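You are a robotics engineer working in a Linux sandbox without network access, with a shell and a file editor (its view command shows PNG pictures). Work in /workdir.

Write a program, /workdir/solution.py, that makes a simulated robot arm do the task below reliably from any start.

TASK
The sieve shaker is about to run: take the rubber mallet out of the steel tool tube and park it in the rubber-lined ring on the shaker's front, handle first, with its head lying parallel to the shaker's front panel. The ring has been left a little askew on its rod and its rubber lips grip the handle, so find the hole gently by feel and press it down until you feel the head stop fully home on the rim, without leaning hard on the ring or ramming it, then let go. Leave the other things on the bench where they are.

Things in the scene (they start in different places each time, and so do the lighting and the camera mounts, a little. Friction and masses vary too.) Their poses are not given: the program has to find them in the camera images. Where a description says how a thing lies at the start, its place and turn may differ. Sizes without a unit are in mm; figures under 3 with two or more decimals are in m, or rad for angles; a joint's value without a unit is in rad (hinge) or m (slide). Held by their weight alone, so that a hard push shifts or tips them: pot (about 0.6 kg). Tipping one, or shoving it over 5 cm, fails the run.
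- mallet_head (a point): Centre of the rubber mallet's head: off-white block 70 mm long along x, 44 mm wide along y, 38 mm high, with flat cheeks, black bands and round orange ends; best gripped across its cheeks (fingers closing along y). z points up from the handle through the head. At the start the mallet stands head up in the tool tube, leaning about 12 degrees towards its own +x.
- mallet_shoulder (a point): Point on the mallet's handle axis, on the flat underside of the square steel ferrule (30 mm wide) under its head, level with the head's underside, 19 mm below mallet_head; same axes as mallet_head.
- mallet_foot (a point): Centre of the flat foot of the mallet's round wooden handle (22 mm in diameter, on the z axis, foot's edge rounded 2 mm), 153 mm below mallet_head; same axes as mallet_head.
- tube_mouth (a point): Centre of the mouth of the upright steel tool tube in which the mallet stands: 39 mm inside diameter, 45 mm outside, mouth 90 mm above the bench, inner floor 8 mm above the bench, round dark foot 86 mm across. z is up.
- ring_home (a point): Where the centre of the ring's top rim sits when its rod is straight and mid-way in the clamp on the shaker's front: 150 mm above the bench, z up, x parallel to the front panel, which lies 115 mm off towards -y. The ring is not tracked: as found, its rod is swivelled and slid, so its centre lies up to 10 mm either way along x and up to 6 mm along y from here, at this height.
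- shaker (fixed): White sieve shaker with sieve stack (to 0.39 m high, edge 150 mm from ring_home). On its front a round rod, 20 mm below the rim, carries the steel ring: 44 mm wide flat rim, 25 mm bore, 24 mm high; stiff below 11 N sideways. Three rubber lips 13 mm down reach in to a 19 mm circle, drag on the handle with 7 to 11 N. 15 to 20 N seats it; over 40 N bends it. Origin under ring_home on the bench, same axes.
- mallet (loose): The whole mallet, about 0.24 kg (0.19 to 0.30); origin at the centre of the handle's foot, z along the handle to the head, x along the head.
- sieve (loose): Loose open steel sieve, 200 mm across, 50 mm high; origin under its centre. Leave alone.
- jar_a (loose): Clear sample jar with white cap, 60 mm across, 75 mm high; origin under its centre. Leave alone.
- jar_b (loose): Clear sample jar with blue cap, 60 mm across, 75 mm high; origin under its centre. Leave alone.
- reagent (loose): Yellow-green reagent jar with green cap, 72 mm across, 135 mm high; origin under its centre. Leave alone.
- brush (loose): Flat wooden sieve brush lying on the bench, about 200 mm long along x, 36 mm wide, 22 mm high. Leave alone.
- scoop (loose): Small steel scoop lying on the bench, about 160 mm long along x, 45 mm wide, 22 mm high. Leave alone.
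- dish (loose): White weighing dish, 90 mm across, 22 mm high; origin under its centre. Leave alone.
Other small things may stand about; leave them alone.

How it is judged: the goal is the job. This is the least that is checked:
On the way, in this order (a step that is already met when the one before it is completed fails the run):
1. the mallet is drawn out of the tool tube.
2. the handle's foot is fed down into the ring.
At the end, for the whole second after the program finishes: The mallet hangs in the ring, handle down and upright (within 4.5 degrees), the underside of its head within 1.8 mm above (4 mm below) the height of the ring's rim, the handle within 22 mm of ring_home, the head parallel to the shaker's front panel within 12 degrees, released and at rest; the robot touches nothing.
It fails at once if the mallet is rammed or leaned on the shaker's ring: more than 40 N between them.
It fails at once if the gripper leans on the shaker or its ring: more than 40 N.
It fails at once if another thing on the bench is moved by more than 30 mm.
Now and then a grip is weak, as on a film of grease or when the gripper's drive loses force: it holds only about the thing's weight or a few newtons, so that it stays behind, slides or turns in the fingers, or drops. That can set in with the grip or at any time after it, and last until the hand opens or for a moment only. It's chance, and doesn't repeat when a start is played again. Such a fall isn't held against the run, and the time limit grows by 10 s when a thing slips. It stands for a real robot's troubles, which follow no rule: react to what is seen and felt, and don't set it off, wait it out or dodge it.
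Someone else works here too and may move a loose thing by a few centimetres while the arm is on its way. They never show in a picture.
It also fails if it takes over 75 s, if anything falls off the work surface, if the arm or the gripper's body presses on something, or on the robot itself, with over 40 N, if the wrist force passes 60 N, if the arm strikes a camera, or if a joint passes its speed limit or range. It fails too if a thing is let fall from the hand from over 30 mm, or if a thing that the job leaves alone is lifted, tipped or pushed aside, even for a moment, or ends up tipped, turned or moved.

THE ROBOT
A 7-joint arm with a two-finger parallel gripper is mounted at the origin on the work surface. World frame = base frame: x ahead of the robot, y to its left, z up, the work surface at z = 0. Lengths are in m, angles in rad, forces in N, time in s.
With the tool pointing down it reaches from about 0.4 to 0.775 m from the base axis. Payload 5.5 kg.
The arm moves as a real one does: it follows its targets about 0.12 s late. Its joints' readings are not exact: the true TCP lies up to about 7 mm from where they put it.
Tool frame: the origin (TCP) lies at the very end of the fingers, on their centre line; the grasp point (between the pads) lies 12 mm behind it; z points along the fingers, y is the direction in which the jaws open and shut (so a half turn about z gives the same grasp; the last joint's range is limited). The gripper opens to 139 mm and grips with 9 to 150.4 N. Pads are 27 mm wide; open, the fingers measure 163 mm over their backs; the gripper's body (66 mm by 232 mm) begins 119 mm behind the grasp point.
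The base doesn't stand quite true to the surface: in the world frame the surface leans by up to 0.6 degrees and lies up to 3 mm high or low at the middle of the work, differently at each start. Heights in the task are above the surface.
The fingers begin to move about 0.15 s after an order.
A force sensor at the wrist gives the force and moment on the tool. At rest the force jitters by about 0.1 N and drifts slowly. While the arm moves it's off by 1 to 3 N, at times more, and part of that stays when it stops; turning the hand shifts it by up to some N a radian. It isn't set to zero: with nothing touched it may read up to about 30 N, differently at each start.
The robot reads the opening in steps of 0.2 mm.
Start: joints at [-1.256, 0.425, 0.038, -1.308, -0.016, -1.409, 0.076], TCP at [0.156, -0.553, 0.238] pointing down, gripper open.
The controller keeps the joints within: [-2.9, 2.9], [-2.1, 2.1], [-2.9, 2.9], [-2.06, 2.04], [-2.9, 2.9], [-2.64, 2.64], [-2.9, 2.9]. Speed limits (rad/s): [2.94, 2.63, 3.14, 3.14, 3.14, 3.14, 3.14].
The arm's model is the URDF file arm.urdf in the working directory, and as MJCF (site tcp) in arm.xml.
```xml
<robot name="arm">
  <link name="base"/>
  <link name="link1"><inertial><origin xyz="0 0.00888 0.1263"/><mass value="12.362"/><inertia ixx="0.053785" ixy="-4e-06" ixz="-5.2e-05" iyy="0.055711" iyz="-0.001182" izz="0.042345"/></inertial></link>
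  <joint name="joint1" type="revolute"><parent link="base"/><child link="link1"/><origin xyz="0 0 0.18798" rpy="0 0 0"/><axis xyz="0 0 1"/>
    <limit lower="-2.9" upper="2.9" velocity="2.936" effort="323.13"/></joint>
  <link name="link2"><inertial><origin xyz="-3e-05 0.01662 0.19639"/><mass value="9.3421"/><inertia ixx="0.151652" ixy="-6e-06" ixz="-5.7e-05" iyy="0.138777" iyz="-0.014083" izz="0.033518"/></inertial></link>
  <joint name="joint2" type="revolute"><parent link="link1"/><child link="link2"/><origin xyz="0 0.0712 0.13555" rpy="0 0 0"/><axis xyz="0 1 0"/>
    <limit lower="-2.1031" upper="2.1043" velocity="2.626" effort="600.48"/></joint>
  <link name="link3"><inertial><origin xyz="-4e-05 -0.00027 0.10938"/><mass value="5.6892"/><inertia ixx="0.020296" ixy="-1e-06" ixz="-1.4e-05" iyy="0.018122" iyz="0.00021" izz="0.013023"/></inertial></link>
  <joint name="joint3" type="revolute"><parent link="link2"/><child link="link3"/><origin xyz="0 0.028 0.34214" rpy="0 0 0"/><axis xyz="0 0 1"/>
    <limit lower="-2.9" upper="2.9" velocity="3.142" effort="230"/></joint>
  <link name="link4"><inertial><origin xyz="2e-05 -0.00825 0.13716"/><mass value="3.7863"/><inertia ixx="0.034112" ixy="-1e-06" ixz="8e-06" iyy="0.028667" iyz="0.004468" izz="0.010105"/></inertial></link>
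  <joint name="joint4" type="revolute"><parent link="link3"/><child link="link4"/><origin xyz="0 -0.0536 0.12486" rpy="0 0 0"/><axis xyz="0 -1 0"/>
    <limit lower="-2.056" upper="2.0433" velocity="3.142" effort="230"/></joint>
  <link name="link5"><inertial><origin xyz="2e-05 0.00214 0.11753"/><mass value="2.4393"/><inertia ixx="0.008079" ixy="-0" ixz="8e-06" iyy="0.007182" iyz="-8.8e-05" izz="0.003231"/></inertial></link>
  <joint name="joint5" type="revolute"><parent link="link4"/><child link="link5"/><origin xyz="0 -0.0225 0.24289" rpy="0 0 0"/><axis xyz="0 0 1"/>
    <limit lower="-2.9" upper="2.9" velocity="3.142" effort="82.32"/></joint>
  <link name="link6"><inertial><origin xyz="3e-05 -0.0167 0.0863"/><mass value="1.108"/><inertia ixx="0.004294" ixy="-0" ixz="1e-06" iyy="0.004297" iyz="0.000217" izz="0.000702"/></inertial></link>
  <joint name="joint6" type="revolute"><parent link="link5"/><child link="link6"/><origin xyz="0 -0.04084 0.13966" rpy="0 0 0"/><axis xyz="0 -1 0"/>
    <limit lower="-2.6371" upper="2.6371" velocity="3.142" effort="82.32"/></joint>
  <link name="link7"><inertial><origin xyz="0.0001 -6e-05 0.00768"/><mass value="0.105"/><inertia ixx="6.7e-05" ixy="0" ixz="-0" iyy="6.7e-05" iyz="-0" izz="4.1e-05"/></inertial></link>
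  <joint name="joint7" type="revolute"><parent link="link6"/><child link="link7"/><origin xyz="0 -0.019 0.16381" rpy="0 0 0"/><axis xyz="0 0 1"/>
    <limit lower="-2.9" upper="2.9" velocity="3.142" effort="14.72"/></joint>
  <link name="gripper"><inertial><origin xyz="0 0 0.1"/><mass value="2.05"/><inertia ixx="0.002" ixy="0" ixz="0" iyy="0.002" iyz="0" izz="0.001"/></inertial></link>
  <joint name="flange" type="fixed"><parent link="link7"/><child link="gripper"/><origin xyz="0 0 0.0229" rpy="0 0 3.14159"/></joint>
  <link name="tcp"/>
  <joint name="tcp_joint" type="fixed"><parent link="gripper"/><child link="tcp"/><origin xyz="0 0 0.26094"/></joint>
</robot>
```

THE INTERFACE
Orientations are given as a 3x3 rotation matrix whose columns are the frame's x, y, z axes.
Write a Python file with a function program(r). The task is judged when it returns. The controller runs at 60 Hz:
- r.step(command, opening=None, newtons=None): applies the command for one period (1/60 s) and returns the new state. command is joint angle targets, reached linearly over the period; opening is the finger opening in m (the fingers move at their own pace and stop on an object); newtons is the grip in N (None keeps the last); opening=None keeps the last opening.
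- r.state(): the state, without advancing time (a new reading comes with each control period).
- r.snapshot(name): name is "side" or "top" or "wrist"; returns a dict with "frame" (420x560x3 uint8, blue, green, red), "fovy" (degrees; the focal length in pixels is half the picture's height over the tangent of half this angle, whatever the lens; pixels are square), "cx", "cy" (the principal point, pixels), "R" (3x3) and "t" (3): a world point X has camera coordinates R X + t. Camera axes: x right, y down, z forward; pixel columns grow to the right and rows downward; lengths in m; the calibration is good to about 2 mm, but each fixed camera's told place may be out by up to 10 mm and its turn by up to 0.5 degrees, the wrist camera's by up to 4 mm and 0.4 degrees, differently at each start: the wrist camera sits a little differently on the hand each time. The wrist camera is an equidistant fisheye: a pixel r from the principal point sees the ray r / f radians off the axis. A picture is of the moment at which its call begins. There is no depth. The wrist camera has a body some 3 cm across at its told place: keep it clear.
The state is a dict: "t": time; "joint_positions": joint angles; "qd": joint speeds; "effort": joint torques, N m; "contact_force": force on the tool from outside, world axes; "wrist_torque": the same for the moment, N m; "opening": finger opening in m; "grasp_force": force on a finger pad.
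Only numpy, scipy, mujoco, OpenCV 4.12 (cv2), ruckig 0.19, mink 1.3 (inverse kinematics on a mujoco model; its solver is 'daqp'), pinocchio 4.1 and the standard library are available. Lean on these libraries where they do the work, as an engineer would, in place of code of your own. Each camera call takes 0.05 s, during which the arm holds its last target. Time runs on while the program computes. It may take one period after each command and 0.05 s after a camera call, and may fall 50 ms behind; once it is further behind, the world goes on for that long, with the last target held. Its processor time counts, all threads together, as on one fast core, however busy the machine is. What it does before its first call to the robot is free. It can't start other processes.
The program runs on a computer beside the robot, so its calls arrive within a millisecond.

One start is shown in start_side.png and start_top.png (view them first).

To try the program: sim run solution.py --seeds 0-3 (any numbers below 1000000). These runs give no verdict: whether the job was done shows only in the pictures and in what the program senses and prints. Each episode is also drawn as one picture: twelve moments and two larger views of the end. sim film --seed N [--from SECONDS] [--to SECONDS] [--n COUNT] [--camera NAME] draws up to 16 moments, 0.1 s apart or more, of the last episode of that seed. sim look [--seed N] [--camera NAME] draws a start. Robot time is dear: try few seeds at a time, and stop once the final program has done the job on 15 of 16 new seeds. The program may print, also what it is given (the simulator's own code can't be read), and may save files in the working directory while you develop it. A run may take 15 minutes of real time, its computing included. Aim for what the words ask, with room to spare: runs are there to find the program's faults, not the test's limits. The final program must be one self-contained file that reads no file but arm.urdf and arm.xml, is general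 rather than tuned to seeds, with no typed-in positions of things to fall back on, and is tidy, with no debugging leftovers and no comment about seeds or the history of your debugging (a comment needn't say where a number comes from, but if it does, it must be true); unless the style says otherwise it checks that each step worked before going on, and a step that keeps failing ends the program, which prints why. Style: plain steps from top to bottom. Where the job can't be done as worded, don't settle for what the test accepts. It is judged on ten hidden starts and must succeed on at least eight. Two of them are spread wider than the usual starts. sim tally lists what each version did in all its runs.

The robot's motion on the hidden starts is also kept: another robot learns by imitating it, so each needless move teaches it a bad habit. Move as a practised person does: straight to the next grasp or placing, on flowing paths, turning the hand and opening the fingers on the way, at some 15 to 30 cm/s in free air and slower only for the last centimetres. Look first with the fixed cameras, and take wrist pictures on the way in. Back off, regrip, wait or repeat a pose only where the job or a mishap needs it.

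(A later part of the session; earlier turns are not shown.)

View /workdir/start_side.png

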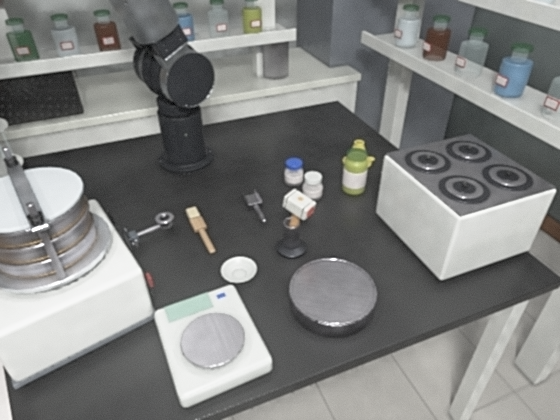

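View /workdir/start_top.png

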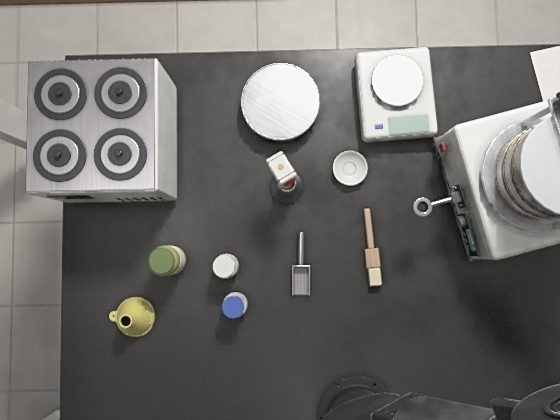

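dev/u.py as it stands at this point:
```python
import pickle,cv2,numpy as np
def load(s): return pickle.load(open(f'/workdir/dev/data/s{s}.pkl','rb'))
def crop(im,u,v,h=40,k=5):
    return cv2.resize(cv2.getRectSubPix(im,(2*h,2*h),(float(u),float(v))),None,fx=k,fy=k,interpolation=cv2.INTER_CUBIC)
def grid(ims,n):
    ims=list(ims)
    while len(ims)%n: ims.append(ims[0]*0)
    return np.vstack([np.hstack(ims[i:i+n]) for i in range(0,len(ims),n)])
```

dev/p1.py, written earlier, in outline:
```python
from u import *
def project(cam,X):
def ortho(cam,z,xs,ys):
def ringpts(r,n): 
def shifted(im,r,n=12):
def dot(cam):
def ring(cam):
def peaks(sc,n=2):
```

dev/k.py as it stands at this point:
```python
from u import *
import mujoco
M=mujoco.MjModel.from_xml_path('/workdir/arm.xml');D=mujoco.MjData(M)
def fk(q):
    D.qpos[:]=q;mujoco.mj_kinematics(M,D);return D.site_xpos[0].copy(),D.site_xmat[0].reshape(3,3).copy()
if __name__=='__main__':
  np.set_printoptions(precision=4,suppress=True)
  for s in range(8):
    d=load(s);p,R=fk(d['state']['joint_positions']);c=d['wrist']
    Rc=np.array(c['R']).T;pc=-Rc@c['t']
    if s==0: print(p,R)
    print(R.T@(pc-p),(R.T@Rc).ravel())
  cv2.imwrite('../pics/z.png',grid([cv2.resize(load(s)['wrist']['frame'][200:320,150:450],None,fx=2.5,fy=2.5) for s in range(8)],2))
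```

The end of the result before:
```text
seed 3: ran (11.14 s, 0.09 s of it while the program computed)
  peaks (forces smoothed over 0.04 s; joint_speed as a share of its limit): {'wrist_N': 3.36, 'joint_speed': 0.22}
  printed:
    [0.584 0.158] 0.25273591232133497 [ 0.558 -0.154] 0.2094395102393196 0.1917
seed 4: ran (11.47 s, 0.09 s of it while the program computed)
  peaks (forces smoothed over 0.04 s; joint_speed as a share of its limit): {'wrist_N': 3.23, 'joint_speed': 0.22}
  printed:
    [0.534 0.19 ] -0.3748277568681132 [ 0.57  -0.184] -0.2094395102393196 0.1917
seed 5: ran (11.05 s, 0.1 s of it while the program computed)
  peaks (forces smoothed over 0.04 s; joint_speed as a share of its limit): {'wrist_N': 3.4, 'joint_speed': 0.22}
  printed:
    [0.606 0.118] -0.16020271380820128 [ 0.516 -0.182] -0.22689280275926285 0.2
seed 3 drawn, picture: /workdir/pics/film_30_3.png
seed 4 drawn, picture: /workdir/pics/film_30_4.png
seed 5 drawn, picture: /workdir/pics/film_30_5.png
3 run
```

```bash
cd /workdir/dev; python3 - <<'E'
from u import *
log,pics=pickle.load(open('data/a3.pkl','rb'))
w=[p['frame'] for n,s,p in pics if n=='wrist']; print(len(w))
cv2.imwrite('../pics/z.png',grid(w[1:],4))
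ims=[]
for s in (3,4,5):
    log,pics=pickle.load(open(f'data/a{s}.pkl','rb'))
    i=[k for k,p in enumerate(pics) if p[0]=='side'][1]
    ims+=[crop(pics[i-5][2]['frame'],298,230,70,4),crop(pics[i-1][2]['frame'],298,240,70,4),crop(pics[-3][2]['frame'],290,200,35,8)]
cv2.imwrite('../pics/z2.png',grid(ims,3))
E
```

View /workdir/pics/film_30_3.png

View /workdir/pics/z.png

View /workdir/pics/z2.png

```text
19
```

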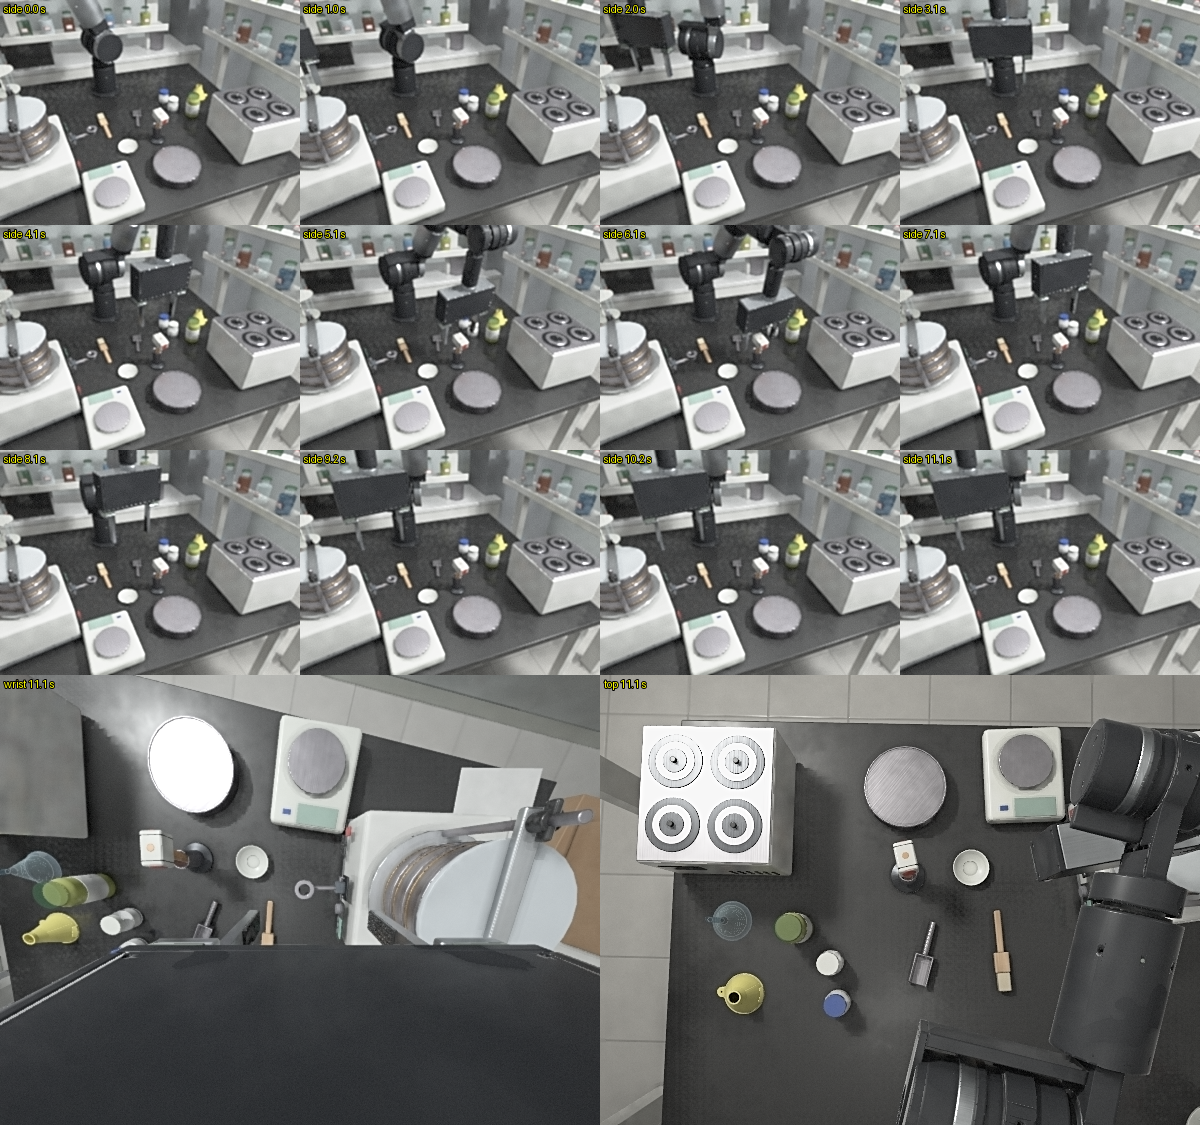

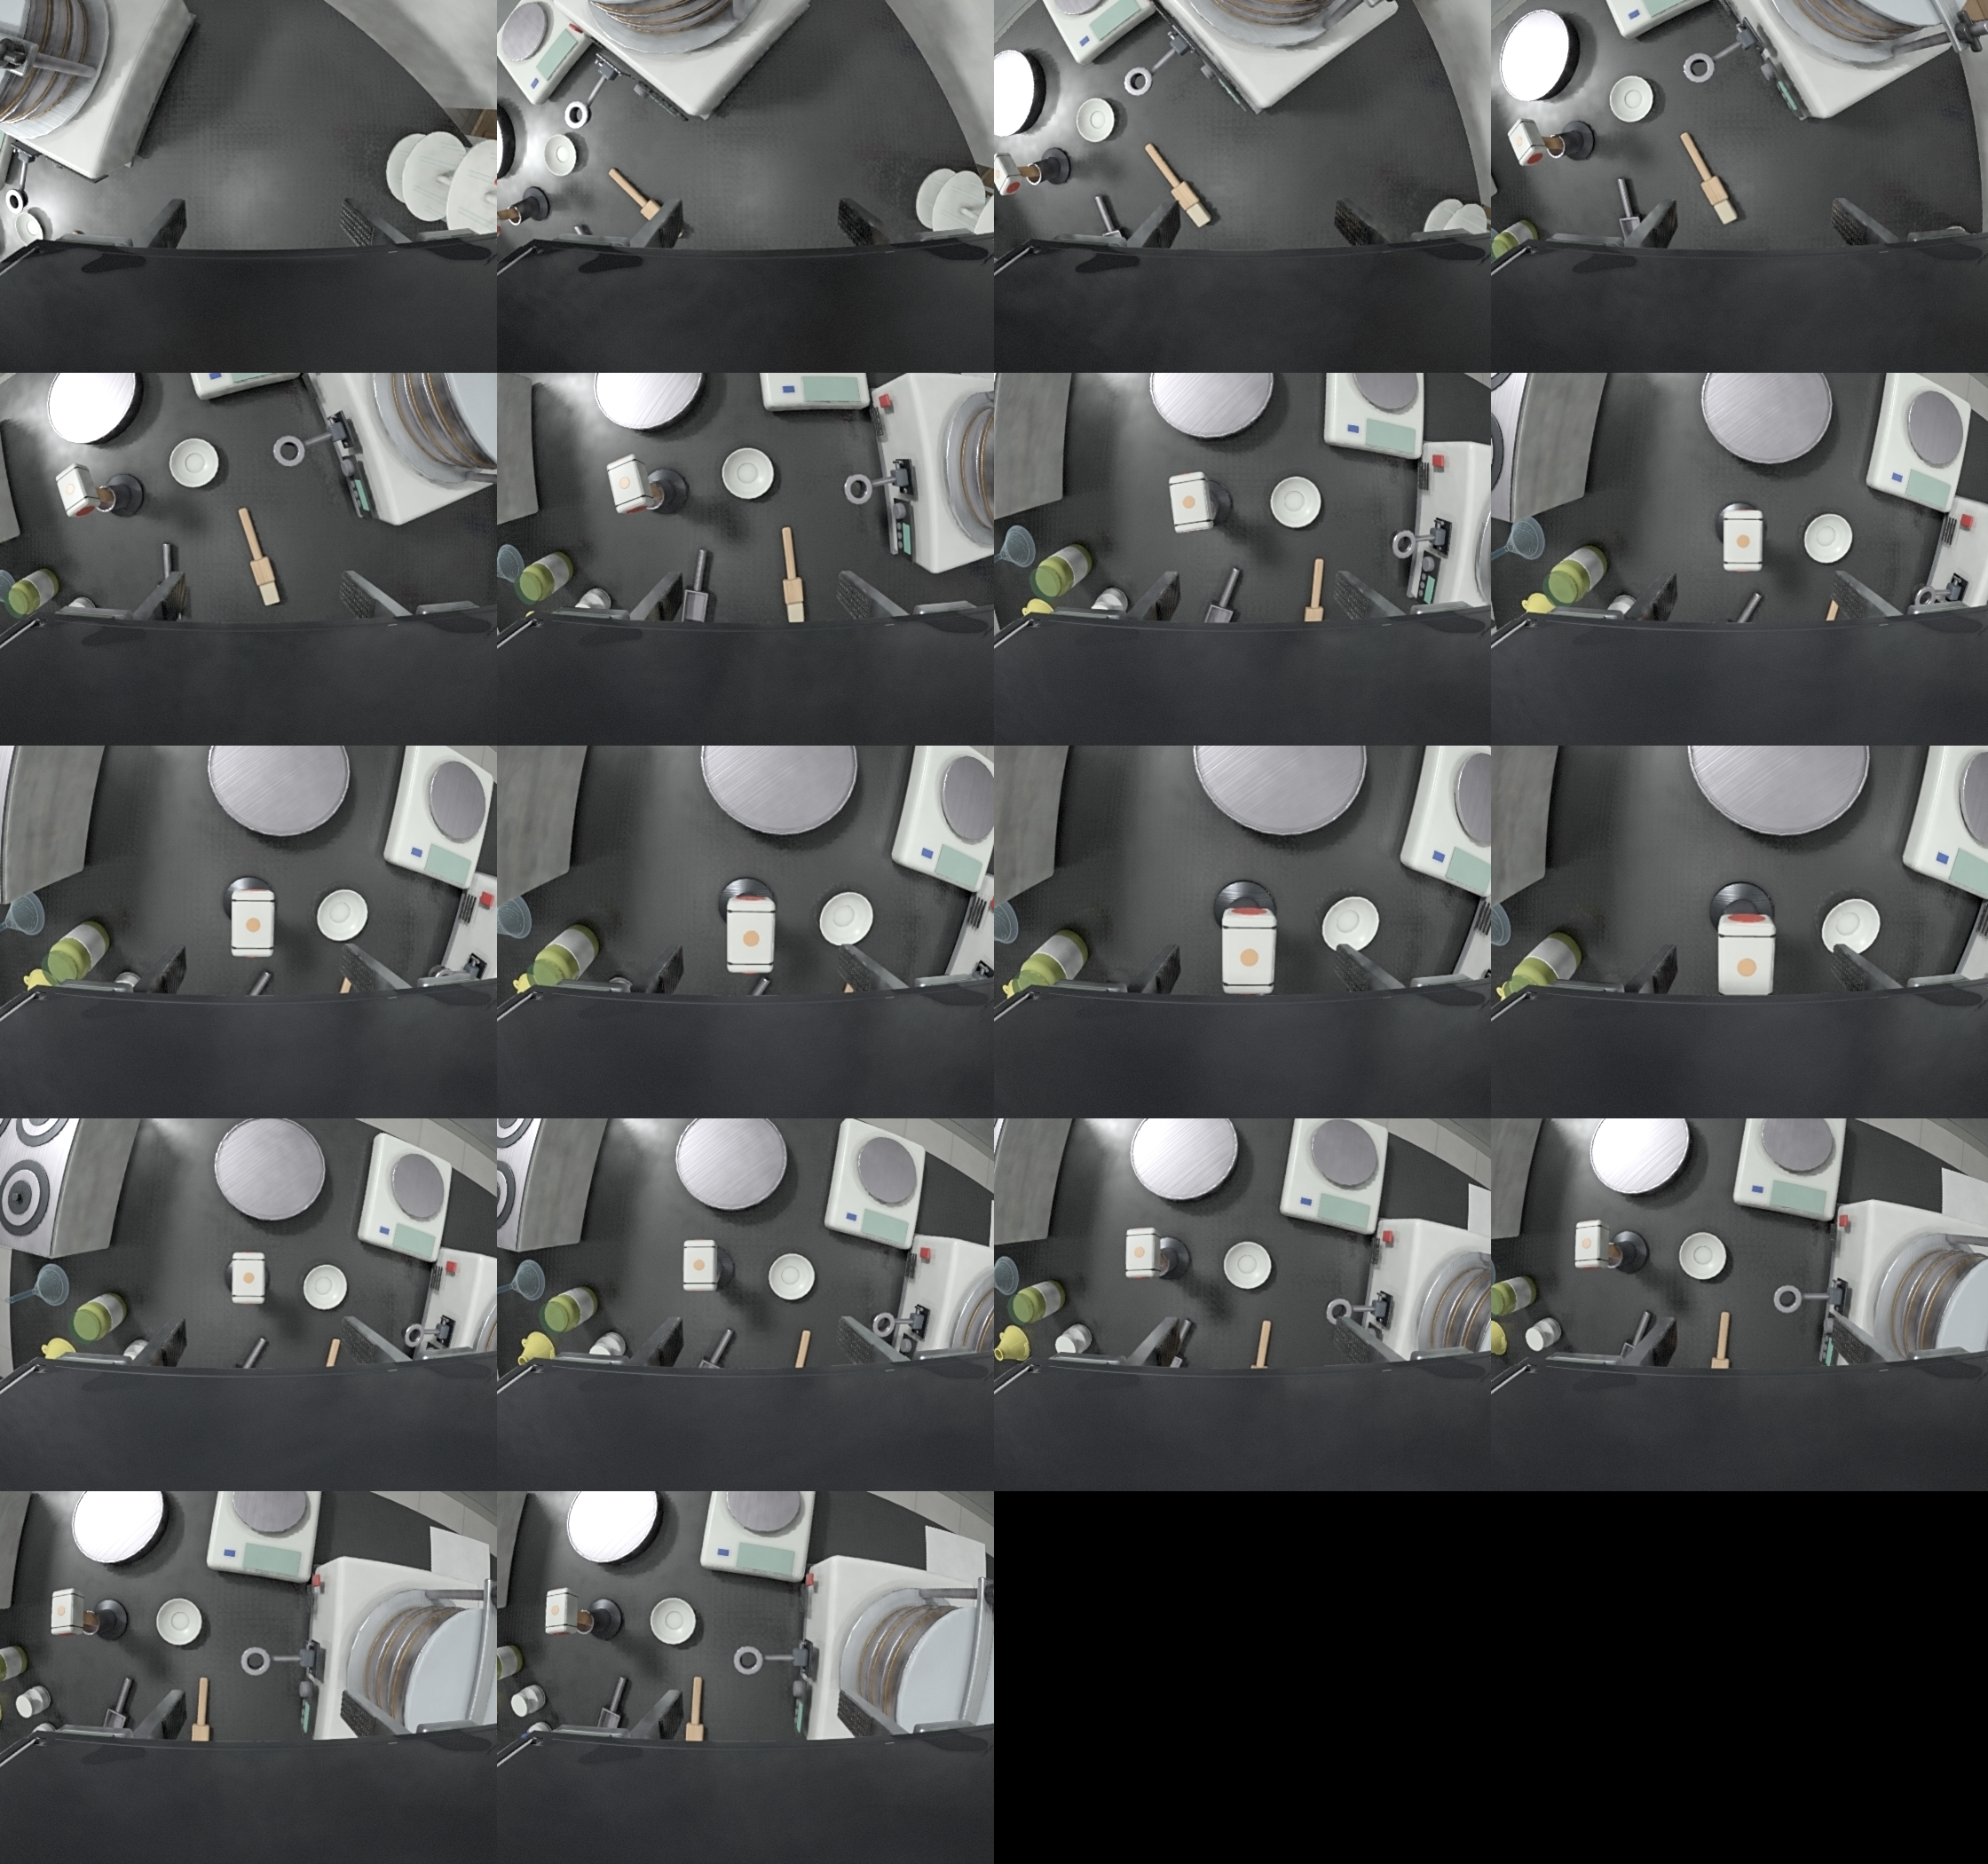

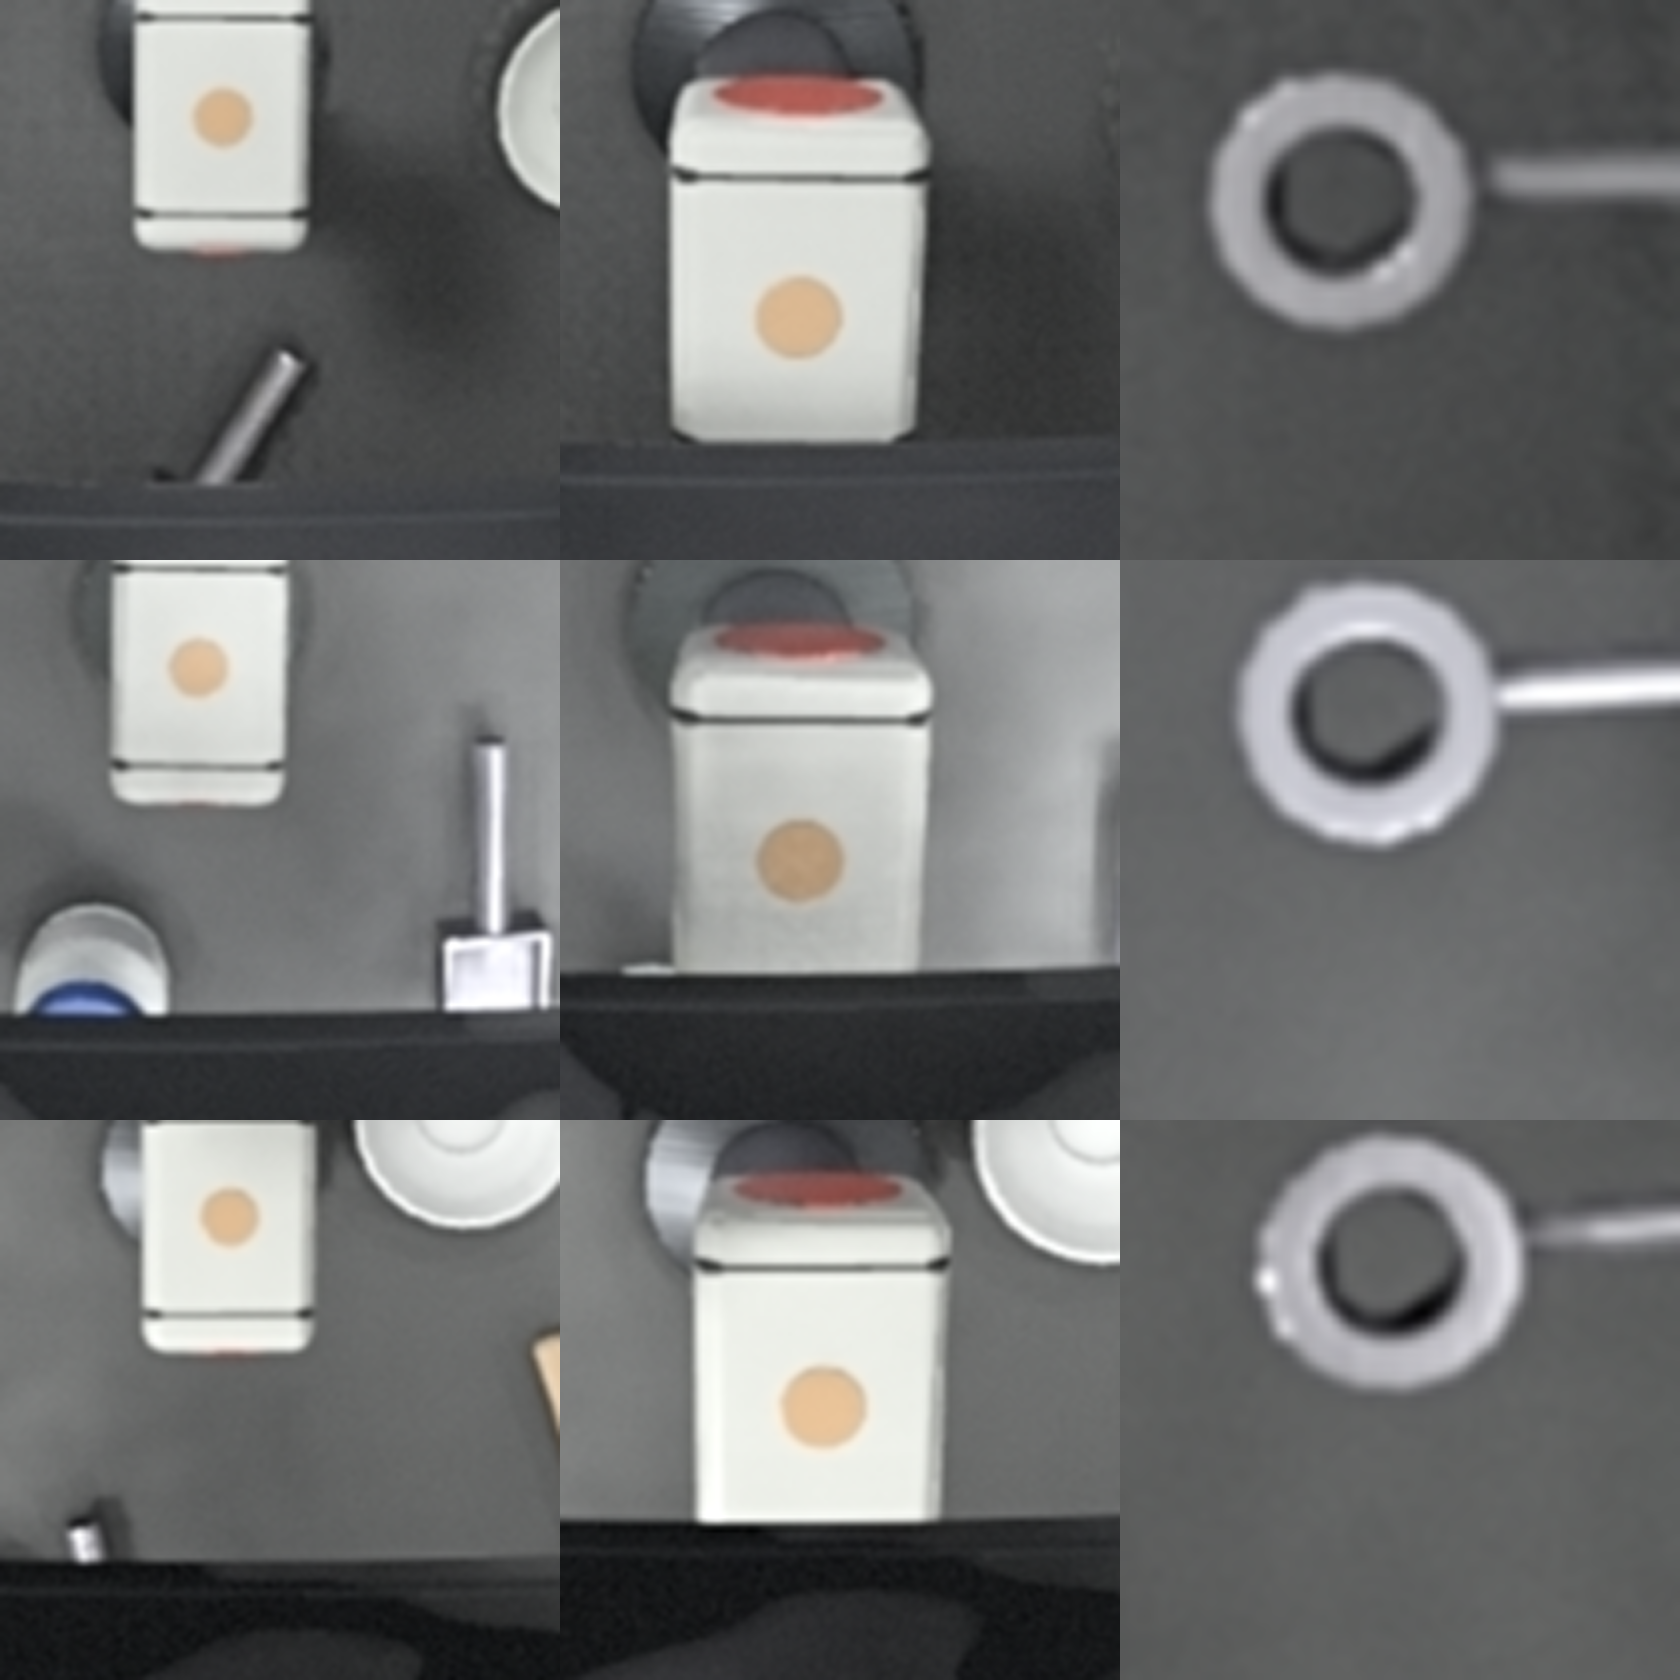

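```bash
cd /workdir/dev; cat > p2.py <<'E'
from u import *
import p1
from scipy.spatial.transform import Rotation
from scipy.optimize import least_squares
np.set_printoptions(precision=2,suppress=True,linewidth=160)
def rot(a): return Rotation.from_euler("ZYX",a).as_matrix()
def project(cam,X):
    P=X@np.asarray(cam['R']).T+cam['t']
    f=cam['frame'].shape[0]/2/np.tan(np.radians(cam['fovy'])/2)
    rho=np.hypot(P[...,0],P[...,1])[...,None]+1e-12
    return P[...,:2]/rho*np.arctan2(rho,P[...,2:])*f+[cam['cx'],cam['cy']]
def eye(cam): return -np.asarray(cam['R']).T@cam['t']
def sample(cam,uv):
    uv=uv.astype(np.float32)
    return cv2.remap(cam['frame'].astype(np.float32),uv[...,0],uv[...,1],cv2.INTER_CUBIC)
def model(g):
    rd,xb,re,xe,zd,zb=g
    P=[];T=[];N=[];C=[];K=[]
    for a in np.arange(20)*np.pi/10:
        c,s=np.cos(a),np.sin(a)
        P.append([rd*c,rd*s,zd]);T.append([-s,c,0]);N.append([0,0,1]);C.append([-1,0,1]);K.append(0)
        for e in (1,-1):
            P.append([e*xe,e*re*c,re*s]);T.append([0,-e*s,c]);N.append([e,0,0]);C.append([0,-1,1]);K.append(1)
    for e in (1,-1):
        for y in np.linspace(-.014,.014,10):
            P.append([e*xb,y,zb]);T.append([0,1,0]);N.append([0,0,1]);C.append([-.33,-.33,-.33]);K.append(2)
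    return [np.array(x,float) for x in (P,T,N,C,K)]
def measure(cam,pose,mod,reach):
    P,T,N,C,K=mod; R=rot(pose[3:]);X=P@R.T+pose[:3]
    v=eye(cam)-X; v/=np.linalg.norm(v,axis=1)[:,None]
    uv=project(cam,X); t=project(cam,X+1e-4*T@R.T)-uv; t/=np.linalg.norm(t,axis=1)[:,None]
    n=np.c_[-t[:,1],t[:,0]]  # outward
    s=np.arange(-reach-1,reach+1.01,0.25)
    prof=np.einsum('ijk,ik->ij',sample(cam,uv[:,None]+s[None,:,None]*n[:,None]),C)
    resp=np.where(K[:,None]==2,prof[:,4:-4]-np.maximum(prof[:,:-8],prof[:,8:])*0-(prof[:,:-8]+prof[:,8:])/2,prof[:,:-8]-prof[:,8:])
    i=resp.argmax(1).clip(1,resp.shape[1]-2);k=np.arange(len(i))
    a,b,c=resp[k,i-1],resp[k,i],resp[k,i+1]
    off=s[4:-4][i]+0.25*(a-c)/(2*np.minimum(a-2*b+c,-1e-6))
    ok=((v*(N@R.T)).sum(1)>0.12)&(b>12)&(b>=a)&(b>=c)&(uv[:,1]<272)&(uv[:,0]>4)&(uv[:,0]<555)&(uv[:,1]>4)
    return cam,np.flatnonzero(ok),(uv+off[:,None]*n)[ok],n[ok]
def resid(pose,P,obs):
    X=P@rot(pose[3:]).T+pose[:3]
    return np.concatenate([((project(c,X[i])-uv)*n).sum(1) for c,i,uv,n in obs])
def finddot(cam,c):
    g=np.arange(-.05,.05,.001);X,Y=np.meshgrid(g+c[0],g+c[1],indexing='ij')
    im=cv2.GaussianBlur(sample(cam,project(cam,np.dstack([X,Y,X*0+.178]))),(0,0),3)
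    tan=im[...,2]-im[...,0];w=im.min(2)
    sh=lambda a:p1.shifted(a,0.03)
    sc=(tan-sh(tan).max(0))*(sh(w).min(0)/255)**2
    i=np.unravel_index(sc.argmax(),sc.shape);return np.array([X[i],Y[i],.178]),sc[i]
if __name__=='__main__':
  g0=np.array([.0075,.026,.014,.0355,.0192,.019])
  runs=[]
  for s,m in ((3,[.584,.158,.25]),(4,[.534,.19,-.375]),(5,[.606,.118,-.16])):
    log,pics=pickle.load(open(f'data/a{s}.pkl','rb'))
    W=[p for n,_,p in pics if n=='wrist'][4:]
    obs=[]
    for cam in W:
        d,sc=finddot(cam,m)
        if sc<10: continue
        p0=np.r_[d-rot([m[2],.21,0])@[0,0,.019],m[2],.21,0];p=p0
        for reach in (4,3,2):
            o=[measure(cam,p,model(g0),reach)]
            p=least_squares(lambda x:np.r_[resid(x,model(g0)[0],o)/.3,(x-p0)/[.01,.01,.01,.2,.02,.02]],p,loss='soft_l1',x_scale=[1,1,1,30,30,30]).x
        obs+=o
    runs.append((p,obs))
  f=lambda x:np.concatenate([resid(x[6+6*i:12+6*i],model(np.r_[x[:5],.019])[0],o) for i,(p,o) in enumerate(runs)])
  r=least_squares(f,np.r_[g0,np.concatenate([p for p,o in runs])],loss='soft_l1',f_scale=.2,x_scale='jac')
  print(r.x[:6]*1e3,np.std(r.fun),np.median(abs(r.fun)))
  for i,(p,obs) in enumerate(runs):
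    x=r.x[6+6*i:12+6*i];print(x[:3]*1e3,np.degrees(x[3:]))
    P=model(r.x[:6])[0]
    for o in obs:
        q=least_squares(lambda y:resid(y,P,[o]),x,loss='soft_l1',f_scale=.2,x_scale='jac')
        print('   ',len(o[1]),np.median(abs(resid(x,P,[o]))).round(2),np.median(abs(q.fun)).round(2),(q.x-x)[:3]*1e3,np.degrees(q.x-x)[3:])
E
python3 p2.py
```

```bash
cd /workdir/dev; python3 - <<'E'
from k import *
np.set_printoptions(precision=2,suppress=True,linewidth=160)
log,pics=pickle.load(open('data/a3.pkl','rb'))
pp=None
for i,(c,o,n,s) in enumerate(log):
    p,R=fk(s['joint_positions']);pc,_=fk(c)
    if i%12==0 or 100<i<125: print(round(s['t'],2),p*1e3,(pc-p)*1e3,None if pp is None else round(np.linalg.norm(p-pp)/(s['t']-tp),3),s['contact_force'],s['wrist_torque'],c[[2,3,6]])
    pp=p;tp=s['t']
for n,s,c in pics:
    if n=='wrist':
        p,R=fk(s['joint_positions']);pc=-np.array(c['R']).T@c['t'];print(R.T@(pc-p)*1e3,end='')
E
```

```text
[      7.08      24.92      15.02      34.62      17.66 -280182.17] 0.5888885700592905 0.3262389447454477
[583.77 168.27 162.46] [14.1   9.91 -0.47]
    60 0.95 1.62 [ 3.39 18.84 15.29] [ -8.93 -38.79  89.48]
    40 73.37 0.66 [   462.85   9456.24 -15196.32] [ -261.75  -199.54 11509.61]
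    60 0.82 1.6 [ 1.14  8.47 26.75] [  0.21 -20.49  65.03]
    40 2.14 3.77 [ 9.52  5.03 91.62] [-4.34 -0.89 78.54]
    40 4.99 4.82 [ 3.34 -6.69 16.14] [  5.23  11.46 -25.38]
    40 14.94 8.98 [ 2.77 -6.95 11.12] [ -4.75   5.64 -29.  ]
    40 26.31 1.61 [10.65 -4.83 34.97] [ 21.31  27.82 -17.56]
    60 0.58 1.08 [ 1.69  0.29 11.36] [-0.01 14.21 -2.67]
    50 0.57 0.59 [ 1.36  0.44 11.05] [-0.17 16.61 -1.61]
    40 5.97 9.54 [ 2.26 -5.24  5.  ] [  1.58  -0.85 -20.43]
    40 1.72 8.1 [ 5.05 10.54 59.67] [-2.84 -3.35 65.45]
    40 11.37 0.99 [  1.9   23.   -13.94] [-47.21  -1.07 170.54]
    40 22.44 0.89 [ 6.48 15.73 13.24] [-87.57  -9.88 167.43]
    47 1.24 1.89 [ 7.06 -5.1  53.55] [-19.79  -8.77 148.44]
    46 1.13 1.86 [ 7.02 -5.1  53.48] [-19.24 -10.07 144.38]
[541.8  194.1  162.58] [-21.87  10.54  -1.26]
    40 9.39 0.63 [  5.25 -20.39  59.27] [-187.34  166.78  -55.87]
    40 11.19 0.6 [10.2   0.38 41.47] [ -1.    3.  137.1]
    40 9.46 1.55 [10.25 18.67  2.7 ] [-34.06   1.21 169.73]
    40 3.38 1.6 [  2.53  26.12 -35.15] [-16.22   6.25 176.51]
    40 2.52 6.39 [-2.54 -3.82  1.61] [ -6.42   0.96 -17.15]
    40 11.67 2.18 [10.17 -8.45 41.32] [-26.61  -5.92 -22.21]
    40 22.58 2.82 [-1.11 -6.79 18.11] [  7.58  21.06 -20.21]
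    60 0.53 0.82 [ 1.74 -1.8  11.9 ] [ 1.57 12.87 -3.4 ]
    50 0.52 0.51 [ 1.47 -0.7  10.84] [-0.71 15.15 -0.82]
    40 5.18 2.49 [12.39  2.4  65.14] [ 29.74 -16.08  21.45]
    40 2.87 9.28 [16.88  1.58 66.64] [-0.75  2.96 62.81]
    35 0.43 0.66 [19.94 -9.65 72.05] [ 0.13  8.15 78.74]
    30 0.56 0.16 [ -6.11  20.24 -24.1 ] [16.8   5.32 19.99]
[613.77 119.89 161.19] [-8.04 10.15 -1.22]
    60 1.49 1.8 [ 8.15  8.2  22.7 ] [-18.91 -16.54 134.47]
    60 1.26 2.57 [ 5.18 -2.83 36.29] [-19.4   -6.97 148.92]
    40 14.44 1.29 [12.82 17.86 -8.34] [ 113.5  -198.64  -12.78]
    40 9.67 3.16 [11.16  6.29 62.07] [-5.29  6.22 59.62]
    40 2.08 5.32 [ 2.23 -7.05 16.94] [ -6.72  -1.13 -27.21]
    40 11.85 12.1 [ 0.96 -7.64 16.67] [ -1.93   8.4  -29.39]
    40 22.61 14.83 [-0.61 -6.96 12.15] [ -4.96  10.84 -28.13]
    59 0.56 0.79 [0.3  0.32 8.28] [-0.17 12.73 -0.81]
    50 0.45 0.52 [-0.11  0.35  8.15] [-1.07 15.07 -1.52]
    40 3.55 8.91 [ 0.03 -4.79  1.75] [ -0.71  -3.26 -18.43]
    40 1.25 7.17 [10.64  6.39 64.48] [-2.95 -1.63 68.86]
    40 3.21 1.01 [  8.53  23.62 -18.34] [-47.1   -1.13 171.49]
    40 6.93 1.87 [ 9.07 16.99  9.62] [-17.04  -3.59 157.34]
    40 9.16 0.97 [ 9.53 10.04 29.55] [ -8.69  -4.95 133.43]
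    40 9.53 0.99 [  8.52 -11.39  55.84] [ -4.21   0.13 136.53]
```

```text
0.21 [ 156.05 -553.07  238.22] [-0.    0.01  0.  ] None [1.97 0.02 0.34] [-0.   -0.03  0.01] [ 0.04 -1.31  0.08]
0.41 [ 156.12 -552.35  238.37] [3.35 4.88 1.39] 0.018 [ 1.74 -0.8  -0.08] [-0.1   0.02  0.01] [ 0.03 -1.32  0.07]
0.61 [ 164.33 -537.42  240.95] [11.44 16.58  6.15] 0.151 [ 0.76 -0.66  0.49] [-0.15  0.05  0.02] [ 0.02 -1.37  0.05]
0.86 [ 190.41 -498.94  255.38] [12.48 22.38  3.92] 0.175 [ 1.67 -0.33  0.69] [-0.2   0.05  0.  ] [ 0.02 -1.44  0.02]
1.06 [ 216.27 -456.47  265.39] [15.09 26.41  6.72] 0.288 [ 2.    0.91 -1.52] [ 0.01 -0.03  0.01] [ 0.01 -1.49  0.  ]
1.31 [ 252.39 -398.57  282.52] [ 7.44 15.    2.4 ] 0.276 [3.38 3.02 0.64] [ 0.35 -0.16  0.04] [ 0.01 -1.53 -0.  ]
1.51 [ 273.25 -363.2   291.38] [15.04 26.12  6.36] 0.262 [ 0.13 -1.2  -1.79] [-0.07  0.05 -0.  ] [ 0.01 -1.55  0.  ]
1.71 [ 302.1  -316.69  304.76] [14.67 26.1   5.79] 0.285 [2.55 0.44 1.14] [ 0.02 -0.02  0.02] [ 0.01 -1.55  0.01]
1.96 [ 332.2  -265.93  317.88] [11.26 18.98  4.44] 0.174 [ 1.23 -1.74 -0.1 ] [-0.09  0.05  0.  ] [ 0.01 -1.54  0.03]
2.04 [ 340.48 -251.71  321.36] [12.43 20.4   3.99] 0.218 [-0.66 -0.59  0.46] [-0.03  0.03  0.01] [ 0.01 -1.53  0.04]
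2.06 [ 342.39 -248.59  322.08] [12.37 20.39  3.67] 0.224 [-0.57  0.08  0.65] [-0.01 -0.01  0.  ] [ 0.01 -1.53  0.04]
2.08 [ 344.33 -245.44  322.79] [12.28 20.34  3.29] 0.226 [-0.22  0.56  0.58] [-0.   -0.    0.01] [ 0.01 -1.53  0.04]
2.09 [ 346.29 -242.28  323.47] [12.16 20.3   2.86] 0.227 [ 0.77 -0.03  0.9 ] [ 0.02 -0.02  0.01] [ 0.01 -1.53  0.04]
2.11 [ 348.25 -239.12  324.12] [12.04 20.25  2.4 ] 0.228 [-0.1   0.95  0.94] [ 0.02 -0.03  0.01] [ 0.01 -1.53  0.04]
2.12 [ 350.2  -235.95  324.72] [11.92 20.21  1.92] 0.226 [0.82 0.18 1.22] [ 0.02 -0.03  0.01] [ 0.01 -1.53  0.04]
2.14 [ 352.13 -232.78  325.26] [11.83 20.18  1.42] 0.224 [0.27 0.03 0.91] [ 0.02 -0.04  0.02] [ 0.01 -1.53  0.05]
2.16 [ 354.04 -229.63  325.75] [11.74 20.16  0.9 ] 0.224 [0.37 0.32 0.39] [ 0.03 -0.04  0.01] [ 0.   -1.53  0.05]
2.17 [ 355.93 -226.48  326.16] [11.68 20.15  0.39] 0.221 [ 0.64  1.   -0.25] [ 0.03 -0.03  0.02] [ 0.   -1.53  0.05]
2.19 [ 357.8  -223.33  326.51] [11.62 20.17 -0.13] 0.22 [ 0.78  0.74 -0.31] [ 0.03 -0.03  0.01] [ 0.   -1.52  0.05]
2.26 [ 365.   -211.06  327.51] [ 6.25 11.06 -1.36] 0.214 [ 3.62  2.82 -0.09] [ 0.27 -0.18  0.02] [ 0.   -1.52  0.05]
2.27 [ 366.5  -208.45  327.64] [ 6.59 11.67 -1.79] 0.18 [3.82 3.78 0.17] [ 0.34 -0.22  0.01] [ 0.   -1.52  0.06]
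2.29 [ 367.78 -206.2   327.73] [ 7.17 12.68 -2.23] 0.155 [2.88 2.27 0.59] [ 0.25 -0.16  0.02] [ 0.   -1.52  0.06]
2.31 [ 368.89 -204.2   327.77] [ 7.96 14.02 -2.69] 0.138 [2.01 0.67 0.06] [ 0.07 -0.05  0.02] [ 0.   -1.52  0.06]
2.33 [ 369.96 -202.27  327.77] [ 8.83 15.5  -3.15] 0.132 [1.41 0.32 0.67] [0.01 0.   0.01] [ 0.   -1.52  0.06]
2.34 [ 371.05 -200.29  327.72] [ 9.74 17.02 -3.6 ] 0.135 [ 0.53 -0.19  0.  ] [-0.07  0.04 -0.  ] [ 0.   -1.52  0.07]
2.36 [ 372.2  -198.21  327.62] [10.61 18.52 -4.04] 0.144 [ 0.27 -0.4   0.3 ] [-0.13  0.08  0.01] [ 0.   -1.52  0.07]
2.38 [ 373.46 -195.95  327.46] [11.43 19.92 -4.44] 0.155 [-0.26 -0.9   0.9 ] [-0.14  0.1   0.  ] [ 0.   -1.52  0.07]
2.39 [ 374.85 -193.5   327.24] [12.16 21.21 -4.82] 0.169 [-1.26 -1.31  2.  ] [-0.17  0.1  -0.  ] [ 0.   -1.52  0.07]
2.41 [ 376.35 -190.82  326.96] [12.82 22.35 -5.14] 0.186 [-0.5  -1.96  2.22] [-0.16  0.07 -0.  ] [ 0.   -1.52  0.07]
2.42 [ 377.94 -187.92  326.63] [13.43 23.36 -5.43] 0.199 [ 0.02 -2.09  1.71] [-0.16  0.08 -0.  ] [ 0.   -1.52  0.08]
2.44 [ 379.64 -184.83  326.24] [13.97 24.21 -5.67] 0.213 [-0.32 -2.09  1.41] [-0.14  0.07 -0.  ] [ 0.   -1.52  0.08]
2.46 [ 381.43 -181.54  325.8 ] [14.44 24.92 -5.86] 0.227 [-0.74 -1.17  1.74] [-0.12  0.05 -0.  ] [ 0.   -1.52  0.08]
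2.48 [ 383.29 -178.09  325.32] [14.85 25.48 -6.02] 0.236 [ 0.32 -1.08  0.53] [-0.11  0.04 -0.  ] [ 0.   -1.52  0.08]
2.66 [ 406.44 -135.56  318.55] [ 9.92 15.13 -4.36] 0.241 [ 4.31  4.26 -1.56] [ 0.43 -0.33  0.01] [ 0.  -1.5  0.1]
2.86 [427.53 -98.95 313.22] [16.17 26.8  -6.69] 0.271 [ 0.56 -1.21  0.32] [-0.09 -0.03  0.  ] [ 0.   -1.47  0.12]
3.11 [458.24 -44.61 303.17] [12.79 20.74 -4.31] 0.171 [-2.09 -0.11 -1.55] [-0.11 -0.01 -0.  ] [ 0.   -1.41  0.13]
3.31 [483.28  -2.35 298.57] [15.07 26.74 -7.37] 0.286 [ 0.76 -0.86  0.58] [ 0.   -0.13  0.  ] [ 0.   -1.33  0.13]
3.56 [510.43  47.23 289.47] [15.25 25.44 -5.94] 0.231 [-1.68 -1.17  0.93] [-0.15 -0.06  0.01] [ 0.   -1.23  0.12]
3.81 [543.71 105.25 280.11] [ 8.52 14.3  -4.02] 0.235 [3.86 4.63 0.92] [ 0.49 -0.51 -0.02] [ 0.   -1.11  0.1 ]
4.01 [561.08 136.67 275.62] [ 8.55 13.44 -6.62] 0.193 [ 0.85 -0.16  1.96] [ 0.15 -0.26 -0.01] [ 0.   -1.01  0.08]
4.26 [572.6  158.36 257.03] [ 2.17 -0.4  -6.2 ] 0.102 [ 0.97  0.64 -0.86] [ 0.22 -0.34  0.  ] [ 0.   -1.    0.07]
4.46 [575.34 158.43 243.97] [  0.29  -0.43 -13.12] 0.082 [-0.5   0.09  1.52] [ 0.11 -0.28 -0.  ] [ 0.   -1.01  0.07]
4.71 [575.86 157.48 219.  ] [ 0.6   0.52 -8.14] 0.074 [ 0.2   0.17 -0.53] [ 0.11 -0.34  0.  ] [ 0.   -1.02  0.07]
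4.91 [577.14 157.9  202.67] [  0.15   0.1  -11.79] 0.101 [-0.39  0.87  0.03] [ 0.13 -0.37  0.  ] [ 0.   -1.02  0.07]
5.16 [577.59 157.91 180.79] [ 0.54  0.09 -9.89] 0.068 [ 0.15 -0.61  0.72] [ 0.13 -0.4  -0.  ] [ 0.   -1.03  0.07]
5.41 [578.52 157.94 157.46] [ 0.35  0.06 -4.35] 0.1 [ 0.37  0.06 -0.75] [ 0.17 -0.53  0.01] [ 0.   -1.03  0.06]
5.61 [578.35 157.79 149.71] [0.65 0.21 0.29] 0.007 [ 0.1  -0.03 -0.12] [ 0.17 -0.51 -0.  ] [ 0.   -1.02  0.06]
5.81 [578.53 157.75 149.64] [0.47 0.25 0.36] 0.001 [-0.05 -0.19  0.32] [ 0.15 -0.49  0.  ] [ 0.   -1.02  0.06]
6.01 [578.81 157.85 149.81] [0.19 0.15 0.19] 0.002 [-0.12  0.05  0.08] [ 0.16 -0.49 -0.  ] [ 0.   -1.02  0.06]
6.31 [578.93 157.93 149.88] [-0.02  0.07  1.17] 0.001 [-0.02 -0.02  0.38] [ 0.16 -0.49 -0.  ] [ 0.   -1.03  0.06]
6.51 [578.74 157.88 154.95] [-1.34  0.12 14.26] 0.068 [ 0.1  -0.24 -1.25] [ 0.16 -0.54 -0.  ] [ 0.   -1.04  0.07]
6.71 [576.62 158.11 185.82] [-2.82 -0.11 26.62] 0.224 [-0.28  0.86 -1.48] [ 0.13 -0.44 -0.  ] [ 0.   -1.06  0.07]
6.91 [573.28 158.3  236.53] [-3.64 -0.31 25.73] 0.261 [ 0.8  -0.44  0.18] [ 0.09 -0.25 -0.  ] [-0.   -1.06  0.08]
7.11 [568.3  158.05 285.85] [-2.4  -0.06 21.38] 0.239 [0.96 0.6  0.29] [ 0.06 -0.1  -0.  ] [-0.   -1.04  0.08]
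7.31 [565.29 157.87 322.08] [-1.19 -2.12  6.18] 0.112 [-0.76 -0.54  1.4 ] [0.05 0.02 0.  ] [-0.   -1.04  0.08]
7.56 [562.92 143.69 328.76] [  0.59 -10.69   1.24] 0.122 [ 0.04 -1.21 -0.92] [-0.05  0.03  0.01] [-0.   -1.06  0.05]
7.76 [562.79 113.92 328.6 ] [ -0.17 -26.89   1.4 ] 0.22 [-0.68  1.02 -0.17] [ 0.18 -0.02 -0.  ] [-0.   -1.09 -0.02]
8.01 [561.88  56.59 330.35] [ -0.22 -19.55  -0.35] 0.153 [-0.25 -0.4   0.69] [ 0.01  0.   -0.01] [-0.   -1.11 -0.1 ]
8.21 [561.03  14.38 329.69] [ -0.34 -27.33   0.31] 0.251 [-1.41 -0.36 -0.82] [ 0.06 -0.02  0.  ] [-0.   -1.12 -0.19]
8.46 [559.54 -37.72 330.04] [  0.2  -25.22  -0.04] 0.188 [-0.13  1.75  0.24] [0.23 0.02 0.  ] [-0.   -1.11 -0.27]
8.71 [559.12 -97.68 330.85] [ -0.33 -14.55  -0.85] 0.247 [ 0.35 -3.5  -0.08] [-0.37  0.01  0.01] [-0.   -1.09 -0.35]
8.91 [ 558.4  -130.45  330.48] [ -0.24 -15.52  -0.48] 0.17 [ 0.36 -0.97 -0.31] [-0.02 -0.01  0.  ] [-0.   -1.06 -0.4 ]
9.16 [ 557.62 -153.83  329.36] [ 0.38 -0.15  0.64] 0.013 [ 0.07 -0.89 -0.19] [-0.08 -0.    0.  ] [-0.   -1.06 -0.42]
9.36 [ 558.07 -153.58  329.82] [-0.07 -0.42  0.18] 0.0 [-0.1  -0.1   0.18] [ 0.02 -0.01 -0.  ] [-0.   -1.06 -0.42]
9.56 [ 558.09 -153.58  329.89] [-0.09 -0.42  0.11] 0.0 [-0.14 -0.27  0.18] [ 0.03 -0.01  0.  ] [-0.   -1.06 -0.42]
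[  82.76  -17.69 -241.48][  82.75  -17.69 -241.47][  82.75  -17.69 -241.47][  82.76  -17.69 -241.47][  82.76  -17.69 -241.47][  82.76  -17.69 -241.47][  82.76  -17.69 -241.47][  82.75  -17.69 -241.46][  82.75  -17.69 -241.47][  82.75  -17.68 -241.47][  82.75  -17.69 -241.47][  82.75  -17.69 -241.47][  82.75  -17.69 -241.47][  82.75  -17.7  -241.47][  82.75  -17.69 -241.47][  82.75  -17.69 -241.47][  82.75  -17.69 -241.47][  82.75  -17.69 -241.46][  82.76  -17.69 -241.47]
```

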